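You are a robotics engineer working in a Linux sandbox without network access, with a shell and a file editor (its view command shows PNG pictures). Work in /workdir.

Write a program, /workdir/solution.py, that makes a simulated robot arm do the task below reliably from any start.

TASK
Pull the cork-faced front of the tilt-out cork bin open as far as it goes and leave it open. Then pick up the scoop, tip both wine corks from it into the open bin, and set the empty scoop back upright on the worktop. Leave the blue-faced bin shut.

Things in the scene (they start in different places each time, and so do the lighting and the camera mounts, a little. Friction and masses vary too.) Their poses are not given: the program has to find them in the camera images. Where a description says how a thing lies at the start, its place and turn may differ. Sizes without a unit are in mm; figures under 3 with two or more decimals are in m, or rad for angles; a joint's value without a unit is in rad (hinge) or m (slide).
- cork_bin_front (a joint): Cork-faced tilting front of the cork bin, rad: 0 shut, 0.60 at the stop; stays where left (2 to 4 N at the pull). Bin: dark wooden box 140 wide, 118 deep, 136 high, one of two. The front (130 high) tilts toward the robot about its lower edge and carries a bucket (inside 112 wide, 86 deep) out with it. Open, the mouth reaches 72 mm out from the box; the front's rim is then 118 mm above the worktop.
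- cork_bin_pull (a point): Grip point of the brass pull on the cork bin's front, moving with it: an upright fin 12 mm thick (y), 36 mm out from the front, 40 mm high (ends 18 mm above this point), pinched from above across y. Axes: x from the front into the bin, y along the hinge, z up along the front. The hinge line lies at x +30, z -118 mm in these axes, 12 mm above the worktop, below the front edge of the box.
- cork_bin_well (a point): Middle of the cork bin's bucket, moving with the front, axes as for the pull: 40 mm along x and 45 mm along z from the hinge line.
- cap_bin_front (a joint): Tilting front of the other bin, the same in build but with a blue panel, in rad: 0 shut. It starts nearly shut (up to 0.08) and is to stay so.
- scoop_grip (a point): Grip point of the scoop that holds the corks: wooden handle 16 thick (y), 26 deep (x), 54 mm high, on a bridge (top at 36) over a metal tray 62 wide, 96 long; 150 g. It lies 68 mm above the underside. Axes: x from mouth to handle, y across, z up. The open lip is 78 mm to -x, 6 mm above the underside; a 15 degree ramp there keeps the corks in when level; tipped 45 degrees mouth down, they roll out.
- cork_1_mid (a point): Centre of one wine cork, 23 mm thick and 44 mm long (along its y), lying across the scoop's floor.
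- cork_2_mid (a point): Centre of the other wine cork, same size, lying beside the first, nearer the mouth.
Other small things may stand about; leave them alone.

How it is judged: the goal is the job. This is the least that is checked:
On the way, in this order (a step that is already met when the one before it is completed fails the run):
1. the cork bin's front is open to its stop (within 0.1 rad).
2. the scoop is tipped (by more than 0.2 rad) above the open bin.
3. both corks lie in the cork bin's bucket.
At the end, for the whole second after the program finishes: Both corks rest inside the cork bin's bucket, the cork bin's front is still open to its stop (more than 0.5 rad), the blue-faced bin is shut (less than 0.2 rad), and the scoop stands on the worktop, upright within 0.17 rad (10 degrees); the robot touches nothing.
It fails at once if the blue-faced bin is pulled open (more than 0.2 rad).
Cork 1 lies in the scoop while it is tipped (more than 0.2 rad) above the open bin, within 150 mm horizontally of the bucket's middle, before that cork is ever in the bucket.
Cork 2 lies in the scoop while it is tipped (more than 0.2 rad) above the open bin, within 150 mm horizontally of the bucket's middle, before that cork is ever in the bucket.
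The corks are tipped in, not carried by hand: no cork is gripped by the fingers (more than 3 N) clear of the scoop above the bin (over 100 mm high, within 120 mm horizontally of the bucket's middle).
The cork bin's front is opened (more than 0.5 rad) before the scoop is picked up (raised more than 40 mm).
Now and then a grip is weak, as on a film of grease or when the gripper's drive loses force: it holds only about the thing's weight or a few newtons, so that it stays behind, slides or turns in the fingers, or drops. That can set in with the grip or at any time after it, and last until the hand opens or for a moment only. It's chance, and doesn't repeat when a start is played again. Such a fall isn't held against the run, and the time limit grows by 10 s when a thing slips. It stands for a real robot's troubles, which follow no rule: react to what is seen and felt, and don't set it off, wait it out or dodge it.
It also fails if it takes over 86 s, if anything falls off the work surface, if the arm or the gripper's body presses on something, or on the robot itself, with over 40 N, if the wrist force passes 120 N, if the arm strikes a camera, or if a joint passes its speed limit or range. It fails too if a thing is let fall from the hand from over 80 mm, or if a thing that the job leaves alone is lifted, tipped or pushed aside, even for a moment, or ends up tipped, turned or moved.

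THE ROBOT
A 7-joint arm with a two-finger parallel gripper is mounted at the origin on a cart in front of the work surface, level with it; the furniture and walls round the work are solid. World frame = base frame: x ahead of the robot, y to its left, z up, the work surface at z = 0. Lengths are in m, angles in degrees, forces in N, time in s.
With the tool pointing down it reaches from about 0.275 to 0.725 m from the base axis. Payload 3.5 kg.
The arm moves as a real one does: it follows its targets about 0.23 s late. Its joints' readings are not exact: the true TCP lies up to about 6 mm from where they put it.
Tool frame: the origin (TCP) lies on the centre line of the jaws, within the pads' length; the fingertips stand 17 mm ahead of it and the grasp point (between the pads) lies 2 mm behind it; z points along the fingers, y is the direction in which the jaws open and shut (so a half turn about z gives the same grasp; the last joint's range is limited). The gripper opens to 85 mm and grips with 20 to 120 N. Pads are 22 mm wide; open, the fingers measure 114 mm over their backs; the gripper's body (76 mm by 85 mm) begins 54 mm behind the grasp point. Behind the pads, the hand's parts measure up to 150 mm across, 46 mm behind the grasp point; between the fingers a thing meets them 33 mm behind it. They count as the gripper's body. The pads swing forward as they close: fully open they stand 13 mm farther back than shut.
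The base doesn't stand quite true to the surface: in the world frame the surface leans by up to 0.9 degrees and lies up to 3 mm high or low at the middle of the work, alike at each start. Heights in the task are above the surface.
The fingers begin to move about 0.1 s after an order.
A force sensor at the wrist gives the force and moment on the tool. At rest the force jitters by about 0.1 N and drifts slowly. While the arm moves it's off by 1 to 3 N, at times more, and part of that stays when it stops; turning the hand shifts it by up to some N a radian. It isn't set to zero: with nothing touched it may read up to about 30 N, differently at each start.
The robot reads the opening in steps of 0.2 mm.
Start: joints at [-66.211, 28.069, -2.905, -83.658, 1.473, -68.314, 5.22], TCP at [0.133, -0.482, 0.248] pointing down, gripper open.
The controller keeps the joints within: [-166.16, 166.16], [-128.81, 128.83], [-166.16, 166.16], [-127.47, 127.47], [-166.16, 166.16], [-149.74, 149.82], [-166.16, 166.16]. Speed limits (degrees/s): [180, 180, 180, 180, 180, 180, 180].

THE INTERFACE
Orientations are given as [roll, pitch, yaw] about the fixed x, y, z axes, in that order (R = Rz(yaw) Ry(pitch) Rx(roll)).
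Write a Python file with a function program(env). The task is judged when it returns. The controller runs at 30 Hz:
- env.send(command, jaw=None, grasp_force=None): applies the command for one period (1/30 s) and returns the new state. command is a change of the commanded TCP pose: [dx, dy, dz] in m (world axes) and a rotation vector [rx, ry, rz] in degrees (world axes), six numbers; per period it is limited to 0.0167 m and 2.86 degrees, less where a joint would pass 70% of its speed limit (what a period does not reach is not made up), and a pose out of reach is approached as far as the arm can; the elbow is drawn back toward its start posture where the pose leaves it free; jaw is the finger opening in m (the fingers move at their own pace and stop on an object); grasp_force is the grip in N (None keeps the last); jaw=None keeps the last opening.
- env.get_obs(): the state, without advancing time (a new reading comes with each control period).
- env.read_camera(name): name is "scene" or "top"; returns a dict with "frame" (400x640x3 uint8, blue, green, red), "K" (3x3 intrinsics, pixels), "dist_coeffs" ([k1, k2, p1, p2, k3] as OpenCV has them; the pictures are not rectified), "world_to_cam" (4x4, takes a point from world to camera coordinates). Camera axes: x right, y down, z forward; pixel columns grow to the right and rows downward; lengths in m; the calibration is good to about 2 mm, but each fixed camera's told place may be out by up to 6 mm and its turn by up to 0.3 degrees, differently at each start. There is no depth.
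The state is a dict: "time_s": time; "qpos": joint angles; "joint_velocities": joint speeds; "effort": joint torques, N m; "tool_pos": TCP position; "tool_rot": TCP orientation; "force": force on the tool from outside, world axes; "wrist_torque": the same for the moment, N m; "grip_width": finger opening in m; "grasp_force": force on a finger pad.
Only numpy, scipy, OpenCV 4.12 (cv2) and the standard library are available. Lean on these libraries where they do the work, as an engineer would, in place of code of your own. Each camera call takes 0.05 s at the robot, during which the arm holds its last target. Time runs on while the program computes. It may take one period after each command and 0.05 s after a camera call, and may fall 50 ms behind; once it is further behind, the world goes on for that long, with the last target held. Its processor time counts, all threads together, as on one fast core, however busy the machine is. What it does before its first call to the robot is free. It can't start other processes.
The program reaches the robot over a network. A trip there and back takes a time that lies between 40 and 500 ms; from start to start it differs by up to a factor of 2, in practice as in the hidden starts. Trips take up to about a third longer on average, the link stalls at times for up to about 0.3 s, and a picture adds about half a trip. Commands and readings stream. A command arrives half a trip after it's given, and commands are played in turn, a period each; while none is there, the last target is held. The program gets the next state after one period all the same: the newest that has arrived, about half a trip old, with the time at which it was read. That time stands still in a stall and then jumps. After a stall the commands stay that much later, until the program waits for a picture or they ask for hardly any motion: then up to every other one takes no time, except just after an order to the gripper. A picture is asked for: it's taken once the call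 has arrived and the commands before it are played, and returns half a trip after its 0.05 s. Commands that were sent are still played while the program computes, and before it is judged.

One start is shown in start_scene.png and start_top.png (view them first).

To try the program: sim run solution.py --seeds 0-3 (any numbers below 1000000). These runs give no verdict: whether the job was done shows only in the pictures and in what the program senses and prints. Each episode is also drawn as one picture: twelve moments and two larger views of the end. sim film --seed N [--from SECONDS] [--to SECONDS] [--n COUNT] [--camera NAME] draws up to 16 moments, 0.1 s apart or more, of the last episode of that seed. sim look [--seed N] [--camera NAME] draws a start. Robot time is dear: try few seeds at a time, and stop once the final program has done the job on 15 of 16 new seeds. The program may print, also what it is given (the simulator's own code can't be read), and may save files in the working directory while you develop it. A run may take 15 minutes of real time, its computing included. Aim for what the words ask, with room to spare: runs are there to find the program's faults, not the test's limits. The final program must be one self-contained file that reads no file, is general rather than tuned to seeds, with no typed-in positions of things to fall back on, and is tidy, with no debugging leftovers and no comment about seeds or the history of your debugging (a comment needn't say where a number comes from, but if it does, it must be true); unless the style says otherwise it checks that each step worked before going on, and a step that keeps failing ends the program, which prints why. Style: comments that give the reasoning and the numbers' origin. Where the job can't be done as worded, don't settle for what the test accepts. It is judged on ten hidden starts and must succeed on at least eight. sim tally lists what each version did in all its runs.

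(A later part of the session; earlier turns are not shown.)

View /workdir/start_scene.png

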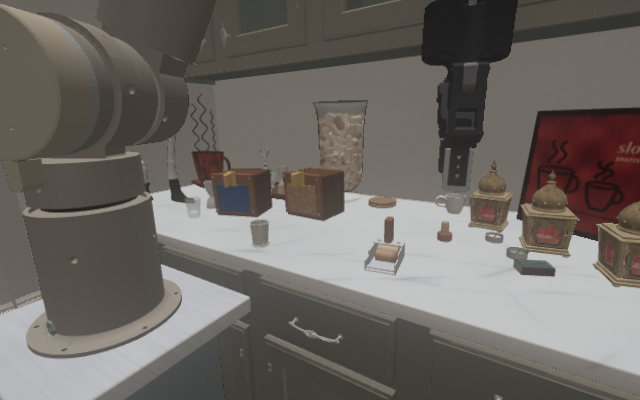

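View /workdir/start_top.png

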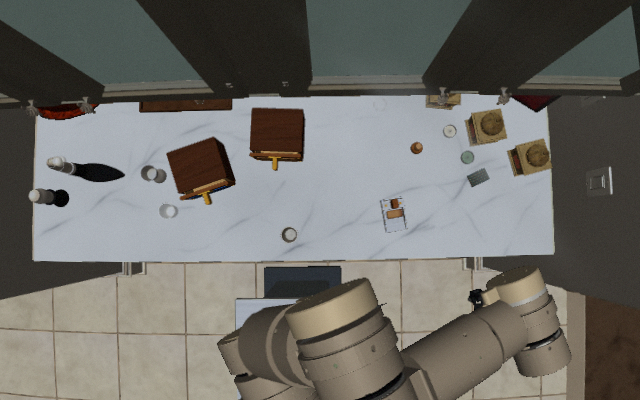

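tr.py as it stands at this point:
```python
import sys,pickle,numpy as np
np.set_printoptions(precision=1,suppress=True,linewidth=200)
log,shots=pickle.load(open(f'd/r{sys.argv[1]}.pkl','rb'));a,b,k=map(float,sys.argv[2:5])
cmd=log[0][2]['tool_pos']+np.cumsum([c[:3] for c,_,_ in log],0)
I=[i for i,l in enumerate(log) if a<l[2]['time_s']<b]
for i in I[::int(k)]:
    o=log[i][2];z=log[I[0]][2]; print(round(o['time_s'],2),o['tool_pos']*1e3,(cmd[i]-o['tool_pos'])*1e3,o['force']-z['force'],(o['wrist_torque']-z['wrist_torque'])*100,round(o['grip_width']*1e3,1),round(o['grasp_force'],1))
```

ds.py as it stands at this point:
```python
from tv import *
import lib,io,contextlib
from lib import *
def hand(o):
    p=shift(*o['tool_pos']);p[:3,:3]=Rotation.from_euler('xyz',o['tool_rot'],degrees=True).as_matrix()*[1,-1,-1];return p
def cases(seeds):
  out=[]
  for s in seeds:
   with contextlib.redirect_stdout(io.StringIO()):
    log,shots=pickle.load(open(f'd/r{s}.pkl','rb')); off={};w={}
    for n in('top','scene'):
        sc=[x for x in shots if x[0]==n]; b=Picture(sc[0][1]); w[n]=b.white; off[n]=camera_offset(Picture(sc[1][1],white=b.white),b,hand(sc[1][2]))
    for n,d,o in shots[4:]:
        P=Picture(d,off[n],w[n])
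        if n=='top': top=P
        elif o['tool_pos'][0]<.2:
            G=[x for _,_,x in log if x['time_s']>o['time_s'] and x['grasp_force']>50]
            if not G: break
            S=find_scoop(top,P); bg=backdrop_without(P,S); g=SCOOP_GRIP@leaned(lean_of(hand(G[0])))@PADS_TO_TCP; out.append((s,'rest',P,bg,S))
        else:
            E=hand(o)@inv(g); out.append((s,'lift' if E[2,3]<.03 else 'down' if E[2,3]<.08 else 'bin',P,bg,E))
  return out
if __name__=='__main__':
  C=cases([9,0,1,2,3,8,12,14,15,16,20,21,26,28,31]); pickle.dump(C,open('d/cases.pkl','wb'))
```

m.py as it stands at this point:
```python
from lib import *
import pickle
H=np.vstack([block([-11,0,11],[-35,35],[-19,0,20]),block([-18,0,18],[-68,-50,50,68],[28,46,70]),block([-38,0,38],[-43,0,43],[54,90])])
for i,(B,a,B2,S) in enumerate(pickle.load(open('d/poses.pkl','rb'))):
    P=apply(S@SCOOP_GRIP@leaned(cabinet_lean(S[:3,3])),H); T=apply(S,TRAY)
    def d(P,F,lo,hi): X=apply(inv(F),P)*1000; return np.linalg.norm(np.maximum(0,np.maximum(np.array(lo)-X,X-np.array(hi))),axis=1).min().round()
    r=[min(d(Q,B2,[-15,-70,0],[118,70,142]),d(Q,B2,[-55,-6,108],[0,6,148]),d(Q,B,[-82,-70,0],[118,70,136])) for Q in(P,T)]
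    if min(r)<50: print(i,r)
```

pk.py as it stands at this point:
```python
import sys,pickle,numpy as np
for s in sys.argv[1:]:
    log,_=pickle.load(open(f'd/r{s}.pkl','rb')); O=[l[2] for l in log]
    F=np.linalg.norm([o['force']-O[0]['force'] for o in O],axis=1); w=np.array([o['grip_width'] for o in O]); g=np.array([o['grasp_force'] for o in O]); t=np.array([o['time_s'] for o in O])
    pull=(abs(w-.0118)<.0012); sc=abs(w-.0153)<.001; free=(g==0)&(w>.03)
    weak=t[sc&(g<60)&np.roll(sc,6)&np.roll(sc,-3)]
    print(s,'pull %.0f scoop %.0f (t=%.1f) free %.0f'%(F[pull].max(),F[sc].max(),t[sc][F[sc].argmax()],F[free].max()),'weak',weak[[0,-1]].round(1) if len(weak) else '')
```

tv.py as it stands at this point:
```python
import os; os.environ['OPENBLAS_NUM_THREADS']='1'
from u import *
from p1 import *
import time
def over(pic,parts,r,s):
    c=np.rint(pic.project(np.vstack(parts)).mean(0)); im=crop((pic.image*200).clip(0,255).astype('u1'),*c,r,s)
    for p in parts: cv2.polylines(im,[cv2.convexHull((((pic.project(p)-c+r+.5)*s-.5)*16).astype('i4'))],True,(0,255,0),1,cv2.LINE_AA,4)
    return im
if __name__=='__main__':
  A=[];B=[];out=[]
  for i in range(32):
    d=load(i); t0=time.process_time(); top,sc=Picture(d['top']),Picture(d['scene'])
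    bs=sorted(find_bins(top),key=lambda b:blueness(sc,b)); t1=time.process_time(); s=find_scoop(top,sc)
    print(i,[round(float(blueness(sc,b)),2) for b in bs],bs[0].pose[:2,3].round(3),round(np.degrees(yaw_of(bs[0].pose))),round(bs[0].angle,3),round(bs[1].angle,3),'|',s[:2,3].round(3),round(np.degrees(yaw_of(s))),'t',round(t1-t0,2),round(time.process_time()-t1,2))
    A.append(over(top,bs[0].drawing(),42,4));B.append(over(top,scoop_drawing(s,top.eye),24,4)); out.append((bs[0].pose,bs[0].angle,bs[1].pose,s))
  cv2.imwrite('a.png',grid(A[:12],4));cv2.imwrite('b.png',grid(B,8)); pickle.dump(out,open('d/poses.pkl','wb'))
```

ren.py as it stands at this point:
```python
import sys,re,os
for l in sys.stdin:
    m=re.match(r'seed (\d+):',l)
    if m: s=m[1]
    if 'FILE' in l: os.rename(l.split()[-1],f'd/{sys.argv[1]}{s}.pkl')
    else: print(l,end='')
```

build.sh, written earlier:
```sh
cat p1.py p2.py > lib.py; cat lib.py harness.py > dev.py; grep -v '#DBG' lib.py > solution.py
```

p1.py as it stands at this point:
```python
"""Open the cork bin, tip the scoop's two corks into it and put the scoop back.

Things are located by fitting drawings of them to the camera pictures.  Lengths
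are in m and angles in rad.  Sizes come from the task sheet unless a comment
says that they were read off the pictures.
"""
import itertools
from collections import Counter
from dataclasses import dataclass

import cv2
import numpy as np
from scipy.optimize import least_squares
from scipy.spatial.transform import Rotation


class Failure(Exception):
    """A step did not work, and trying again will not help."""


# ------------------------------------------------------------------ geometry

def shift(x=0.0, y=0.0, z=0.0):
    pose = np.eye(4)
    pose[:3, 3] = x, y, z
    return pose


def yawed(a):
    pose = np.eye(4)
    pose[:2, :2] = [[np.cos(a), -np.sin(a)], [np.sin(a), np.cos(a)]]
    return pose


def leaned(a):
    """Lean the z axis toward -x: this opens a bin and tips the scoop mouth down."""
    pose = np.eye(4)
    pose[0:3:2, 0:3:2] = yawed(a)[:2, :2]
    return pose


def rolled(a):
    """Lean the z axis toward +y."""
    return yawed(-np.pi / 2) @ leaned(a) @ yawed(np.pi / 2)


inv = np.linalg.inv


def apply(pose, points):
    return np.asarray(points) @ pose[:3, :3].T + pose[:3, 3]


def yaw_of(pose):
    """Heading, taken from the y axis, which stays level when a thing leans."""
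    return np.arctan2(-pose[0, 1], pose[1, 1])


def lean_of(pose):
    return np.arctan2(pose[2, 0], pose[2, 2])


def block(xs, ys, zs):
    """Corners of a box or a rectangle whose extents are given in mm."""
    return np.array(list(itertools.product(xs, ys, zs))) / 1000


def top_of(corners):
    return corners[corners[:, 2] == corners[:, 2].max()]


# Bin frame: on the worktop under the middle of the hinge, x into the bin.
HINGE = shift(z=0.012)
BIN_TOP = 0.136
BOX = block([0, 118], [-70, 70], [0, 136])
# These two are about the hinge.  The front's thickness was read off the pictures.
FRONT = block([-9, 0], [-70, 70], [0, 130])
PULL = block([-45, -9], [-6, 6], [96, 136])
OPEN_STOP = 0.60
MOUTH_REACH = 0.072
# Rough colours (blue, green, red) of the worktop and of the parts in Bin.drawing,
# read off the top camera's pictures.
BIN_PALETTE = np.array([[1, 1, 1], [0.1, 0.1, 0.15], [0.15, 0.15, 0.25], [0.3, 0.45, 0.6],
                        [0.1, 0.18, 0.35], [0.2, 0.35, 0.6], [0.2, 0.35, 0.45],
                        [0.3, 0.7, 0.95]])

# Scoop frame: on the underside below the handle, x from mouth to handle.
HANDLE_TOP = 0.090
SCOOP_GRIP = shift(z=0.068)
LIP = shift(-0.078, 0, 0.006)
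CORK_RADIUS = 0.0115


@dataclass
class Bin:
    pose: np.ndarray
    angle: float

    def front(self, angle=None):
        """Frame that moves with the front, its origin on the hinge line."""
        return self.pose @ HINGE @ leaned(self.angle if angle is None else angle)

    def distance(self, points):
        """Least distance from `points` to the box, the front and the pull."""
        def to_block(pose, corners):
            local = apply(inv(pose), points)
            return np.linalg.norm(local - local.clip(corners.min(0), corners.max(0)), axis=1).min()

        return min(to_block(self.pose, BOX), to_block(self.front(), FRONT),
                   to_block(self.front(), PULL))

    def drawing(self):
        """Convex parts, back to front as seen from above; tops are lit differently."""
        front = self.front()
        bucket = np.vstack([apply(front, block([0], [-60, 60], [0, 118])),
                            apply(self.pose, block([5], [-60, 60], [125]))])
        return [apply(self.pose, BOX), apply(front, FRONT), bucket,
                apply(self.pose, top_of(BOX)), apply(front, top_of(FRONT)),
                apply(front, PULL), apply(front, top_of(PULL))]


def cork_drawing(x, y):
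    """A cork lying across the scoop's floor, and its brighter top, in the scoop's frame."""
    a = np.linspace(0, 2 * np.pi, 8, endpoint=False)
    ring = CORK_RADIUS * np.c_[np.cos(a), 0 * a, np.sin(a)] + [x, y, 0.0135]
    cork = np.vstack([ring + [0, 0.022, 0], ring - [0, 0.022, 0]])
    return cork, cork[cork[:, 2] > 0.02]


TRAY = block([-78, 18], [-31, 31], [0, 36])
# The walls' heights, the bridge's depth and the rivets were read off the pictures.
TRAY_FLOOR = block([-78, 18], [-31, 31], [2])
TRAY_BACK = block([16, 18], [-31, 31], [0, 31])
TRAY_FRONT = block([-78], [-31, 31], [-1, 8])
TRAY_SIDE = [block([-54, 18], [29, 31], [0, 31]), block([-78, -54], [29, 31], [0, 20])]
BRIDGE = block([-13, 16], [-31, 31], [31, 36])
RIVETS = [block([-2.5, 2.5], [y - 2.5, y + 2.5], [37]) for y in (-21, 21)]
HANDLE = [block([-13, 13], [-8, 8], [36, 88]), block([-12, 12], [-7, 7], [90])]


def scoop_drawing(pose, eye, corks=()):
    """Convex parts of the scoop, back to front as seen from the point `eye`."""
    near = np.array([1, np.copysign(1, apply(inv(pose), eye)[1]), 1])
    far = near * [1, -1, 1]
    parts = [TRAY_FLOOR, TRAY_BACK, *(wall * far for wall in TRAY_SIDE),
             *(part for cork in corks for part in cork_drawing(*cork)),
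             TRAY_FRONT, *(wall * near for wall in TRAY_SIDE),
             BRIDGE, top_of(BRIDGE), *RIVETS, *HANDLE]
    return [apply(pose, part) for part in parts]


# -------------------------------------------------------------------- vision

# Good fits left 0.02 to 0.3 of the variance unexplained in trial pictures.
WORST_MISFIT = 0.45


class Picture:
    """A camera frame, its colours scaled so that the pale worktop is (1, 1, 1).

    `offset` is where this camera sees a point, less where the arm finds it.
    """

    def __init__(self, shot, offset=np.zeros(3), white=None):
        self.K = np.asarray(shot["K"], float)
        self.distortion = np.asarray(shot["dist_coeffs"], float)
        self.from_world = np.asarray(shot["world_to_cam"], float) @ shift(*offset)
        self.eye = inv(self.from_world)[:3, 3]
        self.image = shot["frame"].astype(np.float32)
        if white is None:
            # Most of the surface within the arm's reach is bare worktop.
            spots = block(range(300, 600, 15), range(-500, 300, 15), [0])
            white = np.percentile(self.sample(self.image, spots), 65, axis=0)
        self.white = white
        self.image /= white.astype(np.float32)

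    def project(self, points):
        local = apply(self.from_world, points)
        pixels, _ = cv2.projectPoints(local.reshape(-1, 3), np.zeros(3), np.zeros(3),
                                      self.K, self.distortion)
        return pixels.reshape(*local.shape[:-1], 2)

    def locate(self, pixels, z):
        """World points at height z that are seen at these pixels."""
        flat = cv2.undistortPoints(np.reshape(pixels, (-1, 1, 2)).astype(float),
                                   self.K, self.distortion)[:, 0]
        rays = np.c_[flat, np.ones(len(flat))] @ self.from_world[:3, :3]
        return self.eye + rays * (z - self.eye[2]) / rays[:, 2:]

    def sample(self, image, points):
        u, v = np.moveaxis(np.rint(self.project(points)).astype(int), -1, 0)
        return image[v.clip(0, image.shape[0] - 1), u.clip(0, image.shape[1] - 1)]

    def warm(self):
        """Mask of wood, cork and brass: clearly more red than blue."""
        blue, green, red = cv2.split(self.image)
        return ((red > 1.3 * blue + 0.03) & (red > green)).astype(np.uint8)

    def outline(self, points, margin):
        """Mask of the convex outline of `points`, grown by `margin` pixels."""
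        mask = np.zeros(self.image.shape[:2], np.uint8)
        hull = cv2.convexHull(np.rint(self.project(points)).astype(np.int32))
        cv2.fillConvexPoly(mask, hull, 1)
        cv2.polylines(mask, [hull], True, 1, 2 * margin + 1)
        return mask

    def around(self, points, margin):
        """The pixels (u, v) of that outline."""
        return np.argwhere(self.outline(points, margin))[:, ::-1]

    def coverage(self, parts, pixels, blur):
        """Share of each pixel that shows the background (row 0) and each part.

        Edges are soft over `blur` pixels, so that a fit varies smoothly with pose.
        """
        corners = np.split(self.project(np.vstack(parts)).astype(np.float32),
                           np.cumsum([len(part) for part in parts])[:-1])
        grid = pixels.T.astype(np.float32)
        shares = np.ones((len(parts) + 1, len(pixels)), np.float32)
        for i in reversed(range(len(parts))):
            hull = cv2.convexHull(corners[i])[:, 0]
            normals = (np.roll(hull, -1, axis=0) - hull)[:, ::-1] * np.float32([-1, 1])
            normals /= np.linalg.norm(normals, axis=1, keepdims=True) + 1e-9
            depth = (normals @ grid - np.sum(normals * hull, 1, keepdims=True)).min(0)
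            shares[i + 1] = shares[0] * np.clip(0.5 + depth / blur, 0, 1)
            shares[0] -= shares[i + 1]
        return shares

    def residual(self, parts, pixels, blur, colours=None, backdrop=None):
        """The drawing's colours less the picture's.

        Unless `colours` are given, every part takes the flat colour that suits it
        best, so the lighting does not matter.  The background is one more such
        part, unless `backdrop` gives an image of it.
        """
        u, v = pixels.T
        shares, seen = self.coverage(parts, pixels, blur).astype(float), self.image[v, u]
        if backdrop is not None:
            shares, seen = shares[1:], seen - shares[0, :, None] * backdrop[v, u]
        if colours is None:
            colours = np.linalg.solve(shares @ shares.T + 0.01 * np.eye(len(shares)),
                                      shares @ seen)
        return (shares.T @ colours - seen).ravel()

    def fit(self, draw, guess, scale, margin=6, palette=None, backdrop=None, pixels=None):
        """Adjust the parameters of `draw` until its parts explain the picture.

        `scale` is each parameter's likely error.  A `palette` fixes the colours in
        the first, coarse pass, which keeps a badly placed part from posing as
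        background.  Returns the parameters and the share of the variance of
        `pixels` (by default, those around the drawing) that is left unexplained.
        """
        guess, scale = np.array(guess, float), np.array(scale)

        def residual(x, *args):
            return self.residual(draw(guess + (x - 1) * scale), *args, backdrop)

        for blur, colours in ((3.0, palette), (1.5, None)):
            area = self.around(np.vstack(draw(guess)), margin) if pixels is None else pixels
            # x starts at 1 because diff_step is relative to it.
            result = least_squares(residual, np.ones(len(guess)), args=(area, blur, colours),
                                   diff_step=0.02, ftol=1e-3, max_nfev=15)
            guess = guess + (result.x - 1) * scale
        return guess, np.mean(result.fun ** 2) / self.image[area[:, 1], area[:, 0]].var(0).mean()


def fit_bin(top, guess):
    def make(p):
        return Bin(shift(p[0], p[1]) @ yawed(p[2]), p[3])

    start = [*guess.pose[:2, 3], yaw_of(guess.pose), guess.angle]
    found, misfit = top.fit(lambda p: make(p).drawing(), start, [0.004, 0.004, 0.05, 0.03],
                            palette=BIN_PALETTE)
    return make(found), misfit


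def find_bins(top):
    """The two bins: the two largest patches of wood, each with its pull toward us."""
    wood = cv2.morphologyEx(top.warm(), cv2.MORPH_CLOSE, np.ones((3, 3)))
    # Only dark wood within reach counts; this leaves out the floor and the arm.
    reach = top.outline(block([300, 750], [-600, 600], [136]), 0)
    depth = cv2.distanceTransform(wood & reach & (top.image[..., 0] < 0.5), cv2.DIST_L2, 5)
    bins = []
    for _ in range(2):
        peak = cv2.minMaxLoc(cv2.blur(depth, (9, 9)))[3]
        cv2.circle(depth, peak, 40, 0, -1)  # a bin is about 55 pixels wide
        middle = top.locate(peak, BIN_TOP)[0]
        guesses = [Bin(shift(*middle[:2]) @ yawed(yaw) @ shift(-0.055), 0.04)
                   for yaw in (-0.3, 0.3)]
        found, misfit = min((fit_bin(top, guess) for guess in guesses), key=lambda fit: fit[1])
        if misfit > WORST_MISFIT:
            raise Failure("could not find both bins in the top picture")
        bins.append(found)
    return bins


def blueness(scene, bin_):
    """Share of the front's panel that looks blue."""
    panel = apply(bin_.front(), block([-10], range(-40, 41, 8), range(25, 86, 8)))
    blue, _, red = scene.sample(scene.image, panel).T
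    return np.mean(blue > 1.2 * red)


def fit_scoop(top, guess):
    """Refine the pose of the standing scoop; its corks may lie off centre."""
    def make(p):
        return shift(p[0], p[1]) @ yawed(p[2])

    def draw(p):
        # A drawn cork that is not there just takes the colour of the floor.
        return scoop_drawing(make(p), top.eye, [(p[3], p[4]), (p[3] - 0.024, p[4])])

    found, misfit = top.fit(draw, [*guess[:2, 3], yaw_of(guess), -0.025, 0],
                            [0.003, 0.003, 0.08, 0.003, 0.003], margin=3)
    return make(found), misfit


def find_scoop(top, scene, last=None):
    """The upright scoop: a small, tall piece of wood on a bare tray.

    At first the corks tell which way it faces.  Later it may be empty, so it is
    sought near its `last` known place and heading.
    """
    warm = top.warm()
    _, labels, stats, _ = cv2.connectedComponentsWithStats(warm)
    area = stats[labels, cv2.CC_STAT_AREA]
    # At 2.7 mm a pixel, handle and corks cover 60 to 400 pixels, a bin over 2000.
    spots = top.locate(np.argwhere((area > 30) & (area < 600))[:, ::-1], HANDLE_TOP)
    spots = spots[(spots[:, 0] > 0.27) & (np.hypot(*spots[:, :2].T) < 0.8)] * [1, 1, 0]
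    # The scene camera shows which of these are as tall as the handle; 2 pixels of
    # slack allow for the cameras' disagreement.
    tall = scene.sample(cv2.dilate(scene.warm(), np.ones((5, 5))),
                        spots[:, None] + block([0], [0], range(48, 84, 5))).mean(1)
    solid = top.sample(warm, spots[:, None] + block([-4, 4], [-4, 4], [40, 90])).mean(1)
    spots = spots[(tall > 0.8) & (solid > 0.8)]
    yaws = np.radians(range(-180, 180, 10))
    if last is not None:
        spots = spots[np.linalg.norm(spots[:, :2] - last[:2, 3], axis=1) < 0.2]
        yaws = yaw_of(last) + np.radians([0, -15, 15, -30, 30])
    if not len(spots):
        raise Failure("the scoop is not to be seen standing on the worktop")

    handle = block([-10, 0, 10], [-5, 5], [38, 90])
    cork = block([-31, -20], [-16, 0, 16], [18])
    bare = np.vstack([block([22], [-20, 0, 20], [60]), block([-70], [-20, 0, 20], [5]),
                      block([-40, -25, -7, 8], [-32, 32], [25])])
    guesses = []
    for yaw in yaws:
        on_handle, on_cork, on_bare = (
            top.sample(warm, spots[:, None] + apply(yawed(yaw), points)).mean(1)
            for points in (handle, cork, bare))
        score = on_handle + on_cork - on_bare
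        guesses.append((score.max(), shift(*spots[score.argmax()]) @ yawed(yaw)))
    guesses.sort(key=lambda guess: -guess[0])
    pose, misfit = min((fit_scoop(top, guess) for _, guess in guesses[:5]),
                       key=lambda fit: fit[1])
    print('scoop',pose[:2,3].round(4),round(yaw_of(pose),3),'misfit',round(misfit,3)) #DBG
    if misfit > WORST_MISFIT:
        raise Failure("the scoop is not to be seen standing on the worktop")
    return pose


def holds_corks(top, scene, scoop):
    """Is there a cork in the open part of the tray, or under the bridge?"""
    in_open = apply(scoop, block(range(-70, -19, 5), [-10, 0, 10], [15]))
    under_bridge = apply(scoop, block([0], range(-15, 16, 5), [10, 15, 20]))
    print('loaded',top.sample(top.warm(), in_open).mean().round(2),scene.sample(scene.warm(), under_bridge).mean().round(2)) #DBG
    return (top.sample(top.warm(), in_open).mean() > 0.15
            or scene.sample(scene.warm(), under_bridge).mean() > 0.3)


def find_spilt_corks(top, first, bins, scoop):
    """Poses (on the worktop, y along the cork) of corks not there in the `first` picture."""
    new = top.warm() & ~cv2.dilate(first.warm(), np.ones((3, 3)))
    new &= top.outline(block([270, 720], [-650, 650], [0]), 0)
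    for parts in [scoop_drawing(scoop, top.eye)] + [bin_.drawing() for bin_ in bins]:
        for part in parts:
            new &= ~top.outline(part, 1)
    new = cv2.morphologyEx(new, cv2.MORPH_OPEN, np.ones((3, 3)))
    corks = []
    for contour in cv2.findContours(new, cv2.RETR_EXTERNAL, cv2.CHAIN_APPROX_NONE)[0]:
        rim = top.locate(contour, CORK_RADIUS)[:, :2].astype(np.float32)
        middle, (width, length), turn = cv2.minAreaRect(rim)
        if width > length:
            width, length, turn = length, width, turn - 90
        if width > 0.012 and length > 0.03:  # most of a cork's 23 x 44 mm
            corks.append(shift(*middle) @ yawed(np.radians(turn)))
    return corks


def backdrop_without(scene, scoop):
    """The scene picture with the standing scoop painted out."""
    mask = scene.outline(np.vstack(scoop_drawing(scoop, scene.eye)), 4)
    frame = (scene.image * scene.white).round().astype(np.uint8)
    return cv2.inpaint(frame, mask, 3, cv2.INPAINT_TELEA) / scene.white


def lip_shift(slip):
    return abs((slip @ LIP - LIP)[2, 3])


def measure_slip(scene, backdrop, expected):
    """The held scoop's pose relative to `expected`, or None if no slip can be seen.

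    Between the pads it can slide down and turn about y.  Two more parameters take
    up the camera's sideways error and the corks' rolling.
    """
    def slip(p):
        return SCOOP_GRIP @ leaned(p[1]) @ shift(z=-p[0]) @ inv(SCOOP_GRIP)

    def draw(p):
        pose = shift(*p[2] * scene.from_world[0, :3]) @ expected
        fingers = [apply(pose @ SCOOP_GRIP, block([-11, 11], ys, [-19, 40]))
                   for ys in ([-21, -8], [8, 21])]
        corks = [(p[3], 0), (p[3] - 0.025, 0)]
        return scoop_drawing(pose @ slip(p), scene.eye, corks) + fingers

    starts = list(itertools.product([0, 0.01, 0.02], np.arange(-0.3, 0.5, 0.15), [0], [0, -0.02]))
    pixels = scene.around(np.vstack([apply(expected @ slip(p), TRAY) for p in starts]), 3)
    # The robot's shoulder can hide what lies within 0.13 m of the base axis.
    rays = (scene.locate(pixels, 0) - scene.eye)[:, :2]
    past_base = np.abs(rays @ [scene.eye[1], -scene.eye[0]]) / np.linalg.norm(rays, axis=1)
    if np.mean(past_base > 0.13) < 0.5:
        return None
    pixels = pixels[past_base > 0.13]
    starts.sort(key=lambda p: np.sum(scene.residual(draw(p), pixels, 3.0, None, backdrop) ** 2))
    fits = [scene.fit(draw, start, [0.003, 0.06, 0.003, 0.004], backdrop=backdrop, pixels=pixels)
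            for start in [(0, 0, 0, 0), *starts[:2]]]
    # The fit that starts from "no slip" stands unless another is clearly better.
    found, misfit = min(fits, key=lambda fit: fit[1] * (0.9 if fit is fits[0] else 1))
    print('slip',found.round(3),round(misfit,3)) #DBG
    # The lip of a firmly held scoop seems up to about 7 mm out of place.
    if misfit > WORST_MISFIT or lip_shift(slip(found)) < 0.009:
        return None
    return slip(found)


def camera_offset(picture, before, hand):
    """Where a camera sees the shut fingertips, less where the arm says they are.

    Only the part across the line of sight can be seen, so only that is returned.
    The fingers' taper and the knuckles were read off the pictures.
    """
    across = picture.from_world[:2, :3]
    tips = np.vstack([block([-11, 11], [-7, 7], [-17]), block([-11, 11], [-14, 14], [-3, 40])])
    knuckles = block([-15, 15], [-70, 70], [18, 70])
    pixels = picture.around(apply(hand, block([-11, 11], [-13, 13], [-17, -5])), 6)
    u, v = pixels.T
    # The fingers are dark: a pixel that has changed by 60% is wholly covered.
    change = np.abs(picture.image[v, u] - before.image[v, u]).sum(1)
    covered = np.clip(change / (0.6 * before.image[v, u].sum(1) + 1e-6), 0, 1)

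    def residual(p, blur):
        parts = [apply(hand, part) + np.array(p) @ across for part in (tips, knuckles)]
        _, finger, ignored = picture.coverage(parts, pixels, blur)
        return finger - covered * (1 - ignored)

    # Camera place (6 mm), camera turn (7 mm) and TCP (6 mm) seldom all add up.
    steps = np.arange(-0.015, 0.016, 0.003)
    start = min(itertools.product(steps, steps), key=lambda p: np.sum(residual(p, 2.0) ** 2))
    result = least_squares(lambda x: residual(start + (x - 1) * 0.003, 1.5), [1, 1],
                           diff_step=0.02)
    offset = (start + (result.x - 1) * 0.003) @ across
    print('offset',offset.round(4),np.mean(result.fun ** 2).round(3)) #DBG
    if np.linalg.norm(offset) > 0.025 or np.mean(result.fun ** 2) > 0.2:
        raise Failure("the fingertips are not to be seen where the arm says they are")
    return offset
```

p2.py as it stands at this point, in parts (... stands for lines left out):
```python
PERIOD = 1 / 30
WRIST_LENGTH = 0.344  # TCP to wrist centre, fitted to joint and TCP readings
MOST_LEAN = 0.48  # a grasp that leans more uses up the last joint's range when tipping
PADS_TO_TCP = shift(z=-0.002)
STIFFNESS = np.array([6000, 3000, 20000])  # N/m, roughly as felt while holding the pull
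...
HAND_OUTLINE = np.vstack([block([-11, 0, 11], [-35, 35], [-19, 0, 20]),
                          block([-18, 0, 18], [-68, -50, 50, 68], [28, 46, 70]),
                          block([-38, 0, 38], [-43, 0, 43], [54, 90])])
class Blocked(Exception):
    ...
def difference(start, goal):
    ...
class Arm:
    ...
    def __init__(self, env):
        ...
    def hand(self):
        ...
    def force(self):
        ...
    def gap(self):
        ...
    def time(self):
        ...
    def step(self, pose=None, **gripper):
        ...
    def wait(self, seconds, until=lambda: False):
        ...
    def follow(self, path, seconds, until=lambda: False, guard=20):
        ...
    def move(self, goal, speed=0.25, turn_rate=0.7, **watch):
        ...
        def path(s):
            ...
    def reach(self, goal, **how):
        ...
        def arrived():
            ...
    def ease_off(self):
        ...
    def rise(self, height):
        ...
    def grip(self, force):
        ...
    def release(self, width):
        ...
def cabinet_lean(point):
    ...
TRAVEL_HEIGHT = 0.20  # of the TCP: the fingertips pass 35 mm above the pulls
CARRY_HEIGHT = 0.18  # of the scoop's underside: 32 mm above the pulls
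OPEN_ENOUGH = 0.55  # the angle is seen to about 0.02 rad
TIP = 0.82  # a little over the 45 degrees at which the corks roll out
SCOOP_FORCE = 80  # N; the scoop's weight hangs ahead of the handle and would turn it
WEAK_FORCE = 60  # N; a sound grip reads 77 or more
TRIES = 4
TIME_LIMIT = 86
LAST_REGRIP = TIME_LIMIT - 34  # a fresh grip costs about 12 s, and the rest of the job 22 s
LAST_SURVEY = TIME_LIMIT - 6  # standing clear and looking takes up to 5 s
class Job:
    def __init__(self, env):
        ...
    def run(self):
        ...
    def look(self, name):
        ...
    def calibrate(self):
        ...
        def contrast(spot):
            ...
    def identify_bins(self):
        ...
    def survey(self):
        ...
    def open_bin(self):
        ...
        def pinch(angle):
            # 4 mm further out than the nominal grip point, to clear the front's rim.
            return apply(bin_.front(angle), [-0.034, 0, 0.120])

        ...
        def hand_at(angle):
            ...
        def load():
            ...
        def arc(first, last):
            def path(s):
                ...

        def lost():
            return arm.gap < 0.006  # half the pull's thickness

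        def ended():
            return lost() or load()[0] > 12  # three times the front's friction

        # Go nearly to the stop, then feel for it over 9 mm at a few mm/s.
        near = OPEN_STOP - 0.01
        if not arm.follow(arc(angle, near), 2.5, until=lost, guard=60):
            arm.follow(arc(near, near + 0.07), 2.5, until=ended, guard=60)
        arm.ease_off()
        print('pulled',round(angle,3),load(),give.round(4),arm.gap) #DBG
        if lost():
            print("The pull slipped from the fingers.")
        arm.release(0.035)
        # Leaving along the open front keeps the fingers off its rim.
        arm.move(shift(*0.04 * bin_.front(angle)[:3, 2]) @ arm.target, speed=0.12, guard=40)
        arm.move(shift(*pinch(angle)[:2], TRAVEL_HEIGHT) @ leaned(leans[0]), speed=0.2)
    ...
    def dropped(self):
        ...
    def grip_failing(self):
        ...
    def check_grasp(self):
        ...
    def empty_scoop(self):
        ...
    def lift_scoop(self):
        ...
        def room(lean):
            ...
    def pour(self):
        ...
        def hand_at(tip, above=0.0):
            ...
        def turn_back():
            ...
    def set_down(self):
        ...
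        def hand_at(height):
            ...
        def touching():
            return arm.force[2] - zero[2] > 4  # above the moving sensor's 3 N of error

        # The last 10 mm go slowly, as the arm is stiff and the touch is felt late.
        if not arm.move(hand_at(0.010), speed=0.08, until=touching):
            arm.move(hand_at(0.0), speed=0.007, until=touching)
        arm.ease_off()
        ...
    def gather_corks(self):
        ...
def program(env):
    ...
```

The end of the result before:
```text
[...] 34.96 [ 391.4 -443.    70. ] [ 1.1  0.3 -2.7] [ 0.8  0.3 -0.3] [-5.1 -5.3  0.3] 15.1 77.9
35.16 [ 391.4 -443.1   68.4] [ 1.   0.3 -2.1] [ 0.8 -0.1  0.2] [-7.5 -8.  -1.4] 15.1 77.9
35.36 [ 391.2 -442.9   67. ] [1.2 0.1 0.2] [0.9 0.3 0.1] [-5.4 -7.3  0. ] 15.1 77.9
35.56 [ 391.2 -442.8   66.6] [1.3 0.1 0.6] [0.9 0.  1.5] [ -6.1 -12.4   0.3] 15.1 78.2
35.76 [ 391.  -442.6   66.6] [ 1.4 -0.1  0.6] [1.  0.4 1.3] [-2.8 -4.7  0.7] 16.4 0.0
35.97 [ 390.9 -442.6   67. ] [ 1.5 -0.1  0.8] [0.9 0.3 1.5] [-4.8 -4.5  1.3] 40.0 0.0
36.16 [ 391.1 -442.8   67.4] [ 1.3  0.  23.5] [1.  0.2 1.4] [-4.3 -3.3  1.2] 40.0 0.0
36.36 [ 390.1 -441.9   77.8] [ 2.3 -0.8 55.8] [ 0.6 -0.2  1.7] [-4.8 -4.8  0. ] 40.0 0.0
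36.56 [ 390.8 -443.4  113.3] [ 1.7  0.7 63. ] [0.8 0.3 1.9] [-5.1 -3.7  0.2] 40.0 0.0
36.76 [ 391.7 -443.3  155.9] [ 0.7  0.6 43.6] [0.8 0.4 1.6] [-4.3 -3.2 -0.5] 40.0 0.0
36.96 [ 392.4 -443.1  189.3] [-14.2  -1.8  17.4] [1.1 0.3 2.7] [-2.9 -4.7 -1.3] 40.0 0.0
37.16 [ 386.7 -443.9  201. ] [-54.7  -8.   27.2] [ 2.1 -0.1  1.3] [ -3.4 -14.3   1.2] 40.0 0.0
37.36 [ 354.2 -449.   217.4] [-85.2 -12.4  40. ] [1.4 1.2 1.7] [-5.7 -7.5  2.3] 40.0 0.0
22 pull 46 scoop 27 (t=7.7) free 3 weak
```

```bash
cd /workdir; python3 tr.py 22 7.3 13 7; cat > m.py <<'E'
from ds import *
log,shots=pickle.load(open('d/r22.pkl','rb'))
top=Picture(shots[-2][1],np.array([-0.006,0.0017,0])); u,v=top.project([.3924,-.4427,.07]).round().astype(int)
np.set_printoptions(linewidth=200)
print(top.warm()[v-7:v+8,u-9:u+9]); print((top.image[v,u-9:u+9]*100).astype(int).T)
E
python3 m.py; python3 pk.py 8 12 14 15 16 26 28 31 9 20 21
```

```text
7.32 [444.6 -57.1 129.6] [ 1.3  0.2 -0.6] [0. 0. 0.] [0. 0. 0.] 40.0 0.0
7.55 [443.6 -57.1 128.8] [2.3 0.2 0.2] [-0.3 -0.  -0.4] [-2.2  2.   0.2] 30.4 0.0
7.78 [444.1 -53.7 129.1] [ 1.8 -3.2 -0.1] [-5.6 10.4 11. ] [213.9 133.5 -21.6] 11.8 25.2
8.02 [444.1 -53.7 129.1] [ 1.6 -2.9 -0.1] [-6.7 15.1 15.3] [308.  152.  -18.9] 11.8 25.9
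8.25 [444.1 -53.7 129.1] [-1.1 -1.8 -0.7] [-6.7 15.2 15.6] [307.4 153.7 -18. ] 11.8 25.9
8.48 [444.1 -53.7 129.1] [-6.3 -1.  -2.3] [-5.2 13.5 12.9] [282.7 126.5 -18.7] 11.8 25.4
8.72 [443.6 -53.7 128.9] [-12.7  -0.4  -4.9] [-5.  10.7 17.5] [242.6 113.1 -18.3] 11.8 25.8
8.95 [441.3 -53.8 128.1] [-18.5  -0.   -7.8] [ 0.1  6.9 17.3] [166.6 -34.5 -25.6] 11.8 25.9
9.18 [435.8 -54.1 125.9] [-21.4   0.2 -10.4] [ 2.5  3.2 12. ] [ 85.3 -95.7 -28.5] 11.8 24.9
9.42 [428.3 -54.4 122.5] [-21.8   0.1 -12.4] [ 4.6 -0.9  7.2] [  22.4 -126.4  -31.3] 11.8 24.5
9.65 [420.1 -54.8 118.2] [-20.6  -0.  -13.8] [ 4.7 -2.8  5.4] [  -8.9 -132.5  -32.2] 11.8 24.4
9.88 [411.9 -55.2 113.1] [-18.1  -0.2 -14. ] [ 4.  -3.   6.3] [ -16.4 -117.6  -31.9] 11.8 24.4
10.12 [404.3 -55.6 107.4] [-14.6  -0.2 -12.6] [ 2.9 -2.   7.2] [ -7.2 -87.8 -31.6] 11.8 24.3
10.35 [397.8 -55.9 101.9] [-10.5  -0.2  -9.6] [ 1.3 -1.5  6.9] [ 11.3 -69.5 -31.8] 11.8 24.3
10.58 [393.5 -56.1  97.7] [-6.6 -0.1 -5.9] [ 1.6 -0.9  6.1] [ 13.6 -67.  -30.4] 11.8 24.2
10.82 [391.1 -56.3  95.3] [-4.5 -0.  -3.7] [2.2 0.1 5.7] [ 29.7 -75.5 -30.1] 11.8 24.0
11.05 [389.3 -56.4  93.4] [-3.2  0.  -2.4] [ 7.3 -0.2 -0.5] [  20.  -156.5  -34.3] 11.8 23.6
11.28 [388.8 -56.4  92.9] [-3.1  0.  -2.6] [ 8.1  0.1 -0.7] [  24.7 -165.   -31.7] 11.8 23.6
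11.52 [388.4 -56.4  92.5] [-3.3  0.  -3.1] [7.2 0.5 0.1] [  27.5 -150.9  -31.9] 11.8 23.7
11.75 [387.8 -56.4  91.8] [-3.2  0.  -3.4] [5.7 0.6 1.4] [  31.7 -125.   -31. ] 11.8 23.9
11.98 [386.9 -56.5  90.8] [-3.   0.  -3.4] [4.9 0.4 2.1] [  31.6 -116.   -29. ] 11.8 23.9
12.22 [385.9 -56.5  89.7] [-2.5  0.1 -3.1] [5.4 0.4 1.5] [  28.9 -124.5  -30.3] 11.8 23.8
12.45 [385.5 -56.6  89.2] [-2.6  0.1  0.1] [ 3.2  3.  16.8] [  84.4 -116.   -24.6] 11.8 25.9
12.68 [385.5 -56.6  89.1] [-2.6  0.1  0.2] [-0.5  6.1 36. ] [152.2 -86.9 -16. ] 11.8 28.7
12.92 [382.9 -56.6  87.8] [-0.   0.1  1.5] [-0.7  0.2 -0.7] [ 5.9 23.3 -4.3] 16.4 0.0
[[0 0 0 0 0 0 0 0 0 0 0 0 0 0 0 0 0 0]
 [0 0 0 0 0 0 0 0 0 0 0 0 0 0 0 0 0 0]
 [0 1 0 0 0 0 0 0 0 0 0 0 0 0 0 0 0 0]
 [1 1 1 0 0 0 0 0 1 1 1 1 1 1 0 0 0 0]
 [1 1 0 0 0 0 0 1 1 1 1 1 1 1 1 0 0 0]
 [0 0 0 0 0 0 1 1 1 1 1 1 1 1 1 0 0 0]
 [0 0 0 0 0 0 1 1 1 1 1 1 1 1 1 0 0 0]
 [0 0 0 0 0 1 1 1 1 1 1 1 1 1 1 0 0 0]
 [0 0 0 0 1 1 1 1 1 1 1 1 1 1 0 0 0 0]
 [0 0 0 0 1 1 1 1 1 1 1 1 1 0 0 0 0 0]
 [0 0 0 0 0 1 1 1 1 1 1 1 1 1 0 0 0 0]
 [0 0 0 0 0 0 0 1 1 1 1 1 1 1 0 0 0 0]
 [0 0 0 0 0 0 0 0 0 0 0 0 1 1 0 0 0 0]
 [0 0 0 0 0 0 0 0 0 0 0 0 0 0 0 0 0 0]
 [0 0 0 0 0 0 0 0 0 0 0 0 0 0 0 0 0 0]]
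[[91 91 92 82 44  4  6  3 11 15 20 19 19 21 39 59 72 81]
 [88 89 89 80 45 11 12 12 31 36 39 39 38 39 47 60 73 78]
 [84 83 84 74 48 23 24 27 56 67 68 68 68 68 61 61 70 77]]
8 pull 27 scoop 24 (t=24.5) free 9 weak 
12 pull 32 scoop 8 (t=39.4) free 3 weak 
14 pull 30 scoop 34 (t=7.2) free 2 weak 
15 pull 25 scoop 23 (t=21.4) free 4 weak [22.4 22.4]
16 pull 29 scoop 12 (t=38.5) free 6 weak 
26 pull 35 scoop 31 (t=7.6) free 2 weak 
28 pull 26 scoop 14 (t=8.1) free 3 weak 
31 pull 41 scoop 13 (t=39.5) free 5 weak 
9 pull 35 scoop 31 (t=20.1) free 5 weak 
20 pull 27 scoop 23 (t=20.8) free 8 weak 
21 pull 30 scoop 23 (t=52.7) free 3 weak [27.4 43.7]
```

```bash
cd /workdir; cat > m.py <<'E'
from ds import *
log,shots=pickle.load(open('d/r22.pkl','rb'))
np.set_printoptions(linewidth=200,precision=3,suppress=True)
for i in(4,-2):
  top=Picture(shots[i][1],np.array([-0.006,0.0017,-.0004]),Picture(shots[0][1]).white); sc=Picture(shots[i+1][1],np.array([-0.0047,0.0053,-0.0046]),Picture(shots[1][1]).white)
  print(sc.sample(sc.image,np.array([.3924,-.4427,0])+block([0],[0],range(48,84,5))).T)
  try: print(find_scoop(top,sc,shift(.3924,-.4427)@yawed(-.594)))
  except Failure as e: print(e)
  warm=top.warm();_, labels, stats, _ = cv2.connectedComponentsWithStats(warm);area = stats[labels, cv2.CC_STAT_AREA]
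  print(top.sample(area,np.array([[.3924,-.4427,.09]])))
E
python3 m.py
```

```text
[[0.411 0.401 0.401 0.411 0.391 0.386 0.391 0.426]
 [0.453 0.448 0.448 0.453 0.443 0.438 0.443 0.507]
 [0.545 0.551 0.54  0.545 0.54  0.535 0.54  0.646]]
scoop [ 0.393 -0.443] -0.593 misfit 0.102
[[ 0.829  0.559  0.     0.393]
 [-0.559  0.829  0.    -0.443]
 [ 0.     0.     1.     0.   ]
 [ 0.     0.     0.     1.   ]]
[81]
[[0.411 0.406 0.416 0.406 0.406 0.401 0.396 0.426]
 [0.453 0.453 0.458 0.448 0.448 0.448 0.443 0.502]
 [0.545 0.54  0.551 0.545 0.545 0.545 0.54  0.641]]
the scoop is not to be seen standing on the worktop
[79]
```

```bash
cd /workdir; cat > m.py <<'E'
from ds import *
np.set_printoptions(linewidth=200,precision=2,suppress=True)
A=[]
for i,(B,a,B2,S) in enumerate(pickle.load(open('d/poses.pkl','rb'))):
    d=load(i);t,s=Picture(d['top']),Picture(d['scene'])
    def r(p,P,q=50): c=p.sample(p.image,P); return np.percentile((c[:,2]-.03)/(c[:,0]+1e-3),q)
    top=block(range(20,100,10),range(-50,50,10),[136]); pan=block([-10],range(-30,30,10),range(40,80,10))
    A.append([r(t,apply(B,top),10),r(t,apply(B2,top),10),r(t,apply(S,block([-5,0,5],[-2,2],[90]))),r(t,apply(S,block([-25],[-8,0,8],[24]))),r(t,apply(S,block([-70,-60,-50],[-8,0,8],[3]))),r(t,block(range(290,320,10),range(-600,500,10),[0]),90),r(s,apply(S,block([0],[-4,0,4],[50,60,70]))),r(s,apply(B,pan)),r(s,apply(B2,pan),30),np.median(t.sample(t.image[...,0],apply(B,top)))])
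print('bin bin2 handle cork tray worktop | handle corkface blueface binB');print(np.min(A,0));print(np.max(A,0))
E
python3 m.py
```

```text
bin bin2 handle cork tray worktop | handle corkface blueface binB
[1.44 1.44 1.78 1.76 0.84 0.96 0.97 1.26 0.28 0.08]
[2.88 2.87 3.62 2.22 0.97 1.   2.15 1.82 0.71 0.24]
```

```bash
cd /workdir; python3 - <<'E'
s=open('p1.py').read()
s=s.replace('''    def warm(self):
        """Mask of wood, cork and brass: clearly more red than blue."""''','''    def warm(self, ratio=1.25):
        """Mask of wood, cork and brass: `ratio` times more red than blue.

        From above, worktop and tray measured up to 1.0, wood and cork 1.44 or more.
        """''').replace("1.3 * blue","ratio * blue")
s=s.replace("cv2.dilate(scene.warm(), ","cv2.dilate(scene.warm(1.08), ").replace('''    # slack allow for the cameras' disagreement.''','''    # slack allow for the cameras' disagreement, and a low ratio for the wood's gloss.''')
s=s.replace("scene.sample(scene.warm(), under","scene.sample(scene.warm(1.3), under").replace("blue > 1.2 * red","blue > 1.1 * red")
open('p1.py','w').write(s)
s=open('p2.py').read()
s=s.replace("        arm.ease_off()\n        arm.wait(0.3)\n","        arm.ease_off()\n").replace("near + 0.07), 2.5","near + 0.08), 3.2").replace("over 9 mm at","over 10 mm at").replace("arc(angle, near), 2.5,","arc(angle, near), 0.5 + (near - angle) / 0.3,")
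s=s.replace("[-0.034, 0, 0.120]","[-0.034, 0, 0.122]").replace("# 4 mm further out than the nominal","# 4 mm further out and up than the nominal")
open('p2.py','w').write(s)
E
sh build.sh; cp d/poses.pkl d/poses0.pkl; python3 tv.py >/dev/null; python3 -c "
import pickle,numpy as np
A,B=[pickle.load(open(f'd/poses{k}.pkl','rb')) for k in('','0')]
print([max(abs(a[i]-b[i]).max() for a,b in zip(A,B)) for i in (0,3)])"
sed -i 's/shift(.42,-.36,.02)@yawed(-1.2)/shift(.40,-.42,.02)@yawed(-1.45)/' spill.txt; cat dev.py spill.txt > inj.py; sim run inj.py --seeds 22 | python3 ren.py r; python3 pk.py 22; cp $(ls -t pics/film*|head -1) a.png
```

View /workdir/a.png

```text
[np.float64(0.0007332132816003922), np.float64(0.0007825389384769066)]
seed 22: stopped at 50.99 s: the arm or the gripper's body pressed on something with over 40 N (gripper body on cork_bin_front_c0) (50.99 s, 2.63 s of it while the program computed)
  peaks (forces smoothed over 0.04 s; joint_speed as a share of its limit): {'wrist_N': 56.13, 'joint_speed': 0.51}
  printed:
    offset [-0.006   0.0017 -0.0004] 0.006
    offset [-0.0047  0.0053 -0.0046] 0.026
    bin [ 0.4834 -0.0549] 0.03
    STEP 3.5 open_bin
    pulled 0.644 (np.float64(15.949279580311307), array([-6.08807418,  3.06009784,  4.49995086])) [-0.0009  0.0036  0.0008] 0.011786
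    angle 0.595 [0.062, 0.046, 0.045, 0.045]
    scoop [ 0.3926 -0.4429] -0.593 misfit 0.104
    loaded 0.36 0.05
    STEP 16.9 empty_scoop
    lean 0.0 0.248
    slip [ 0.001  0.002 -0.003 -0.004] 0.099
    slip [-0.001 -0.008 -0.001  0.016] 0.098
    down [-0.2  0.4 -0.1] 0.0667
    angle 0.595 [0.082, 0.046, 0.045, 0.045]
    scoop [ 0.3933 -0.4435] -0.599 misfit 0.115
    loaded 0.0 0.0
    STEP 38.6 gather_corks
    
seed 22 drawn, picture: /workdir/pics/film_52_22.png
1 run
22 pull 47 scoop 30 (t=7.7) free 3 weak
```

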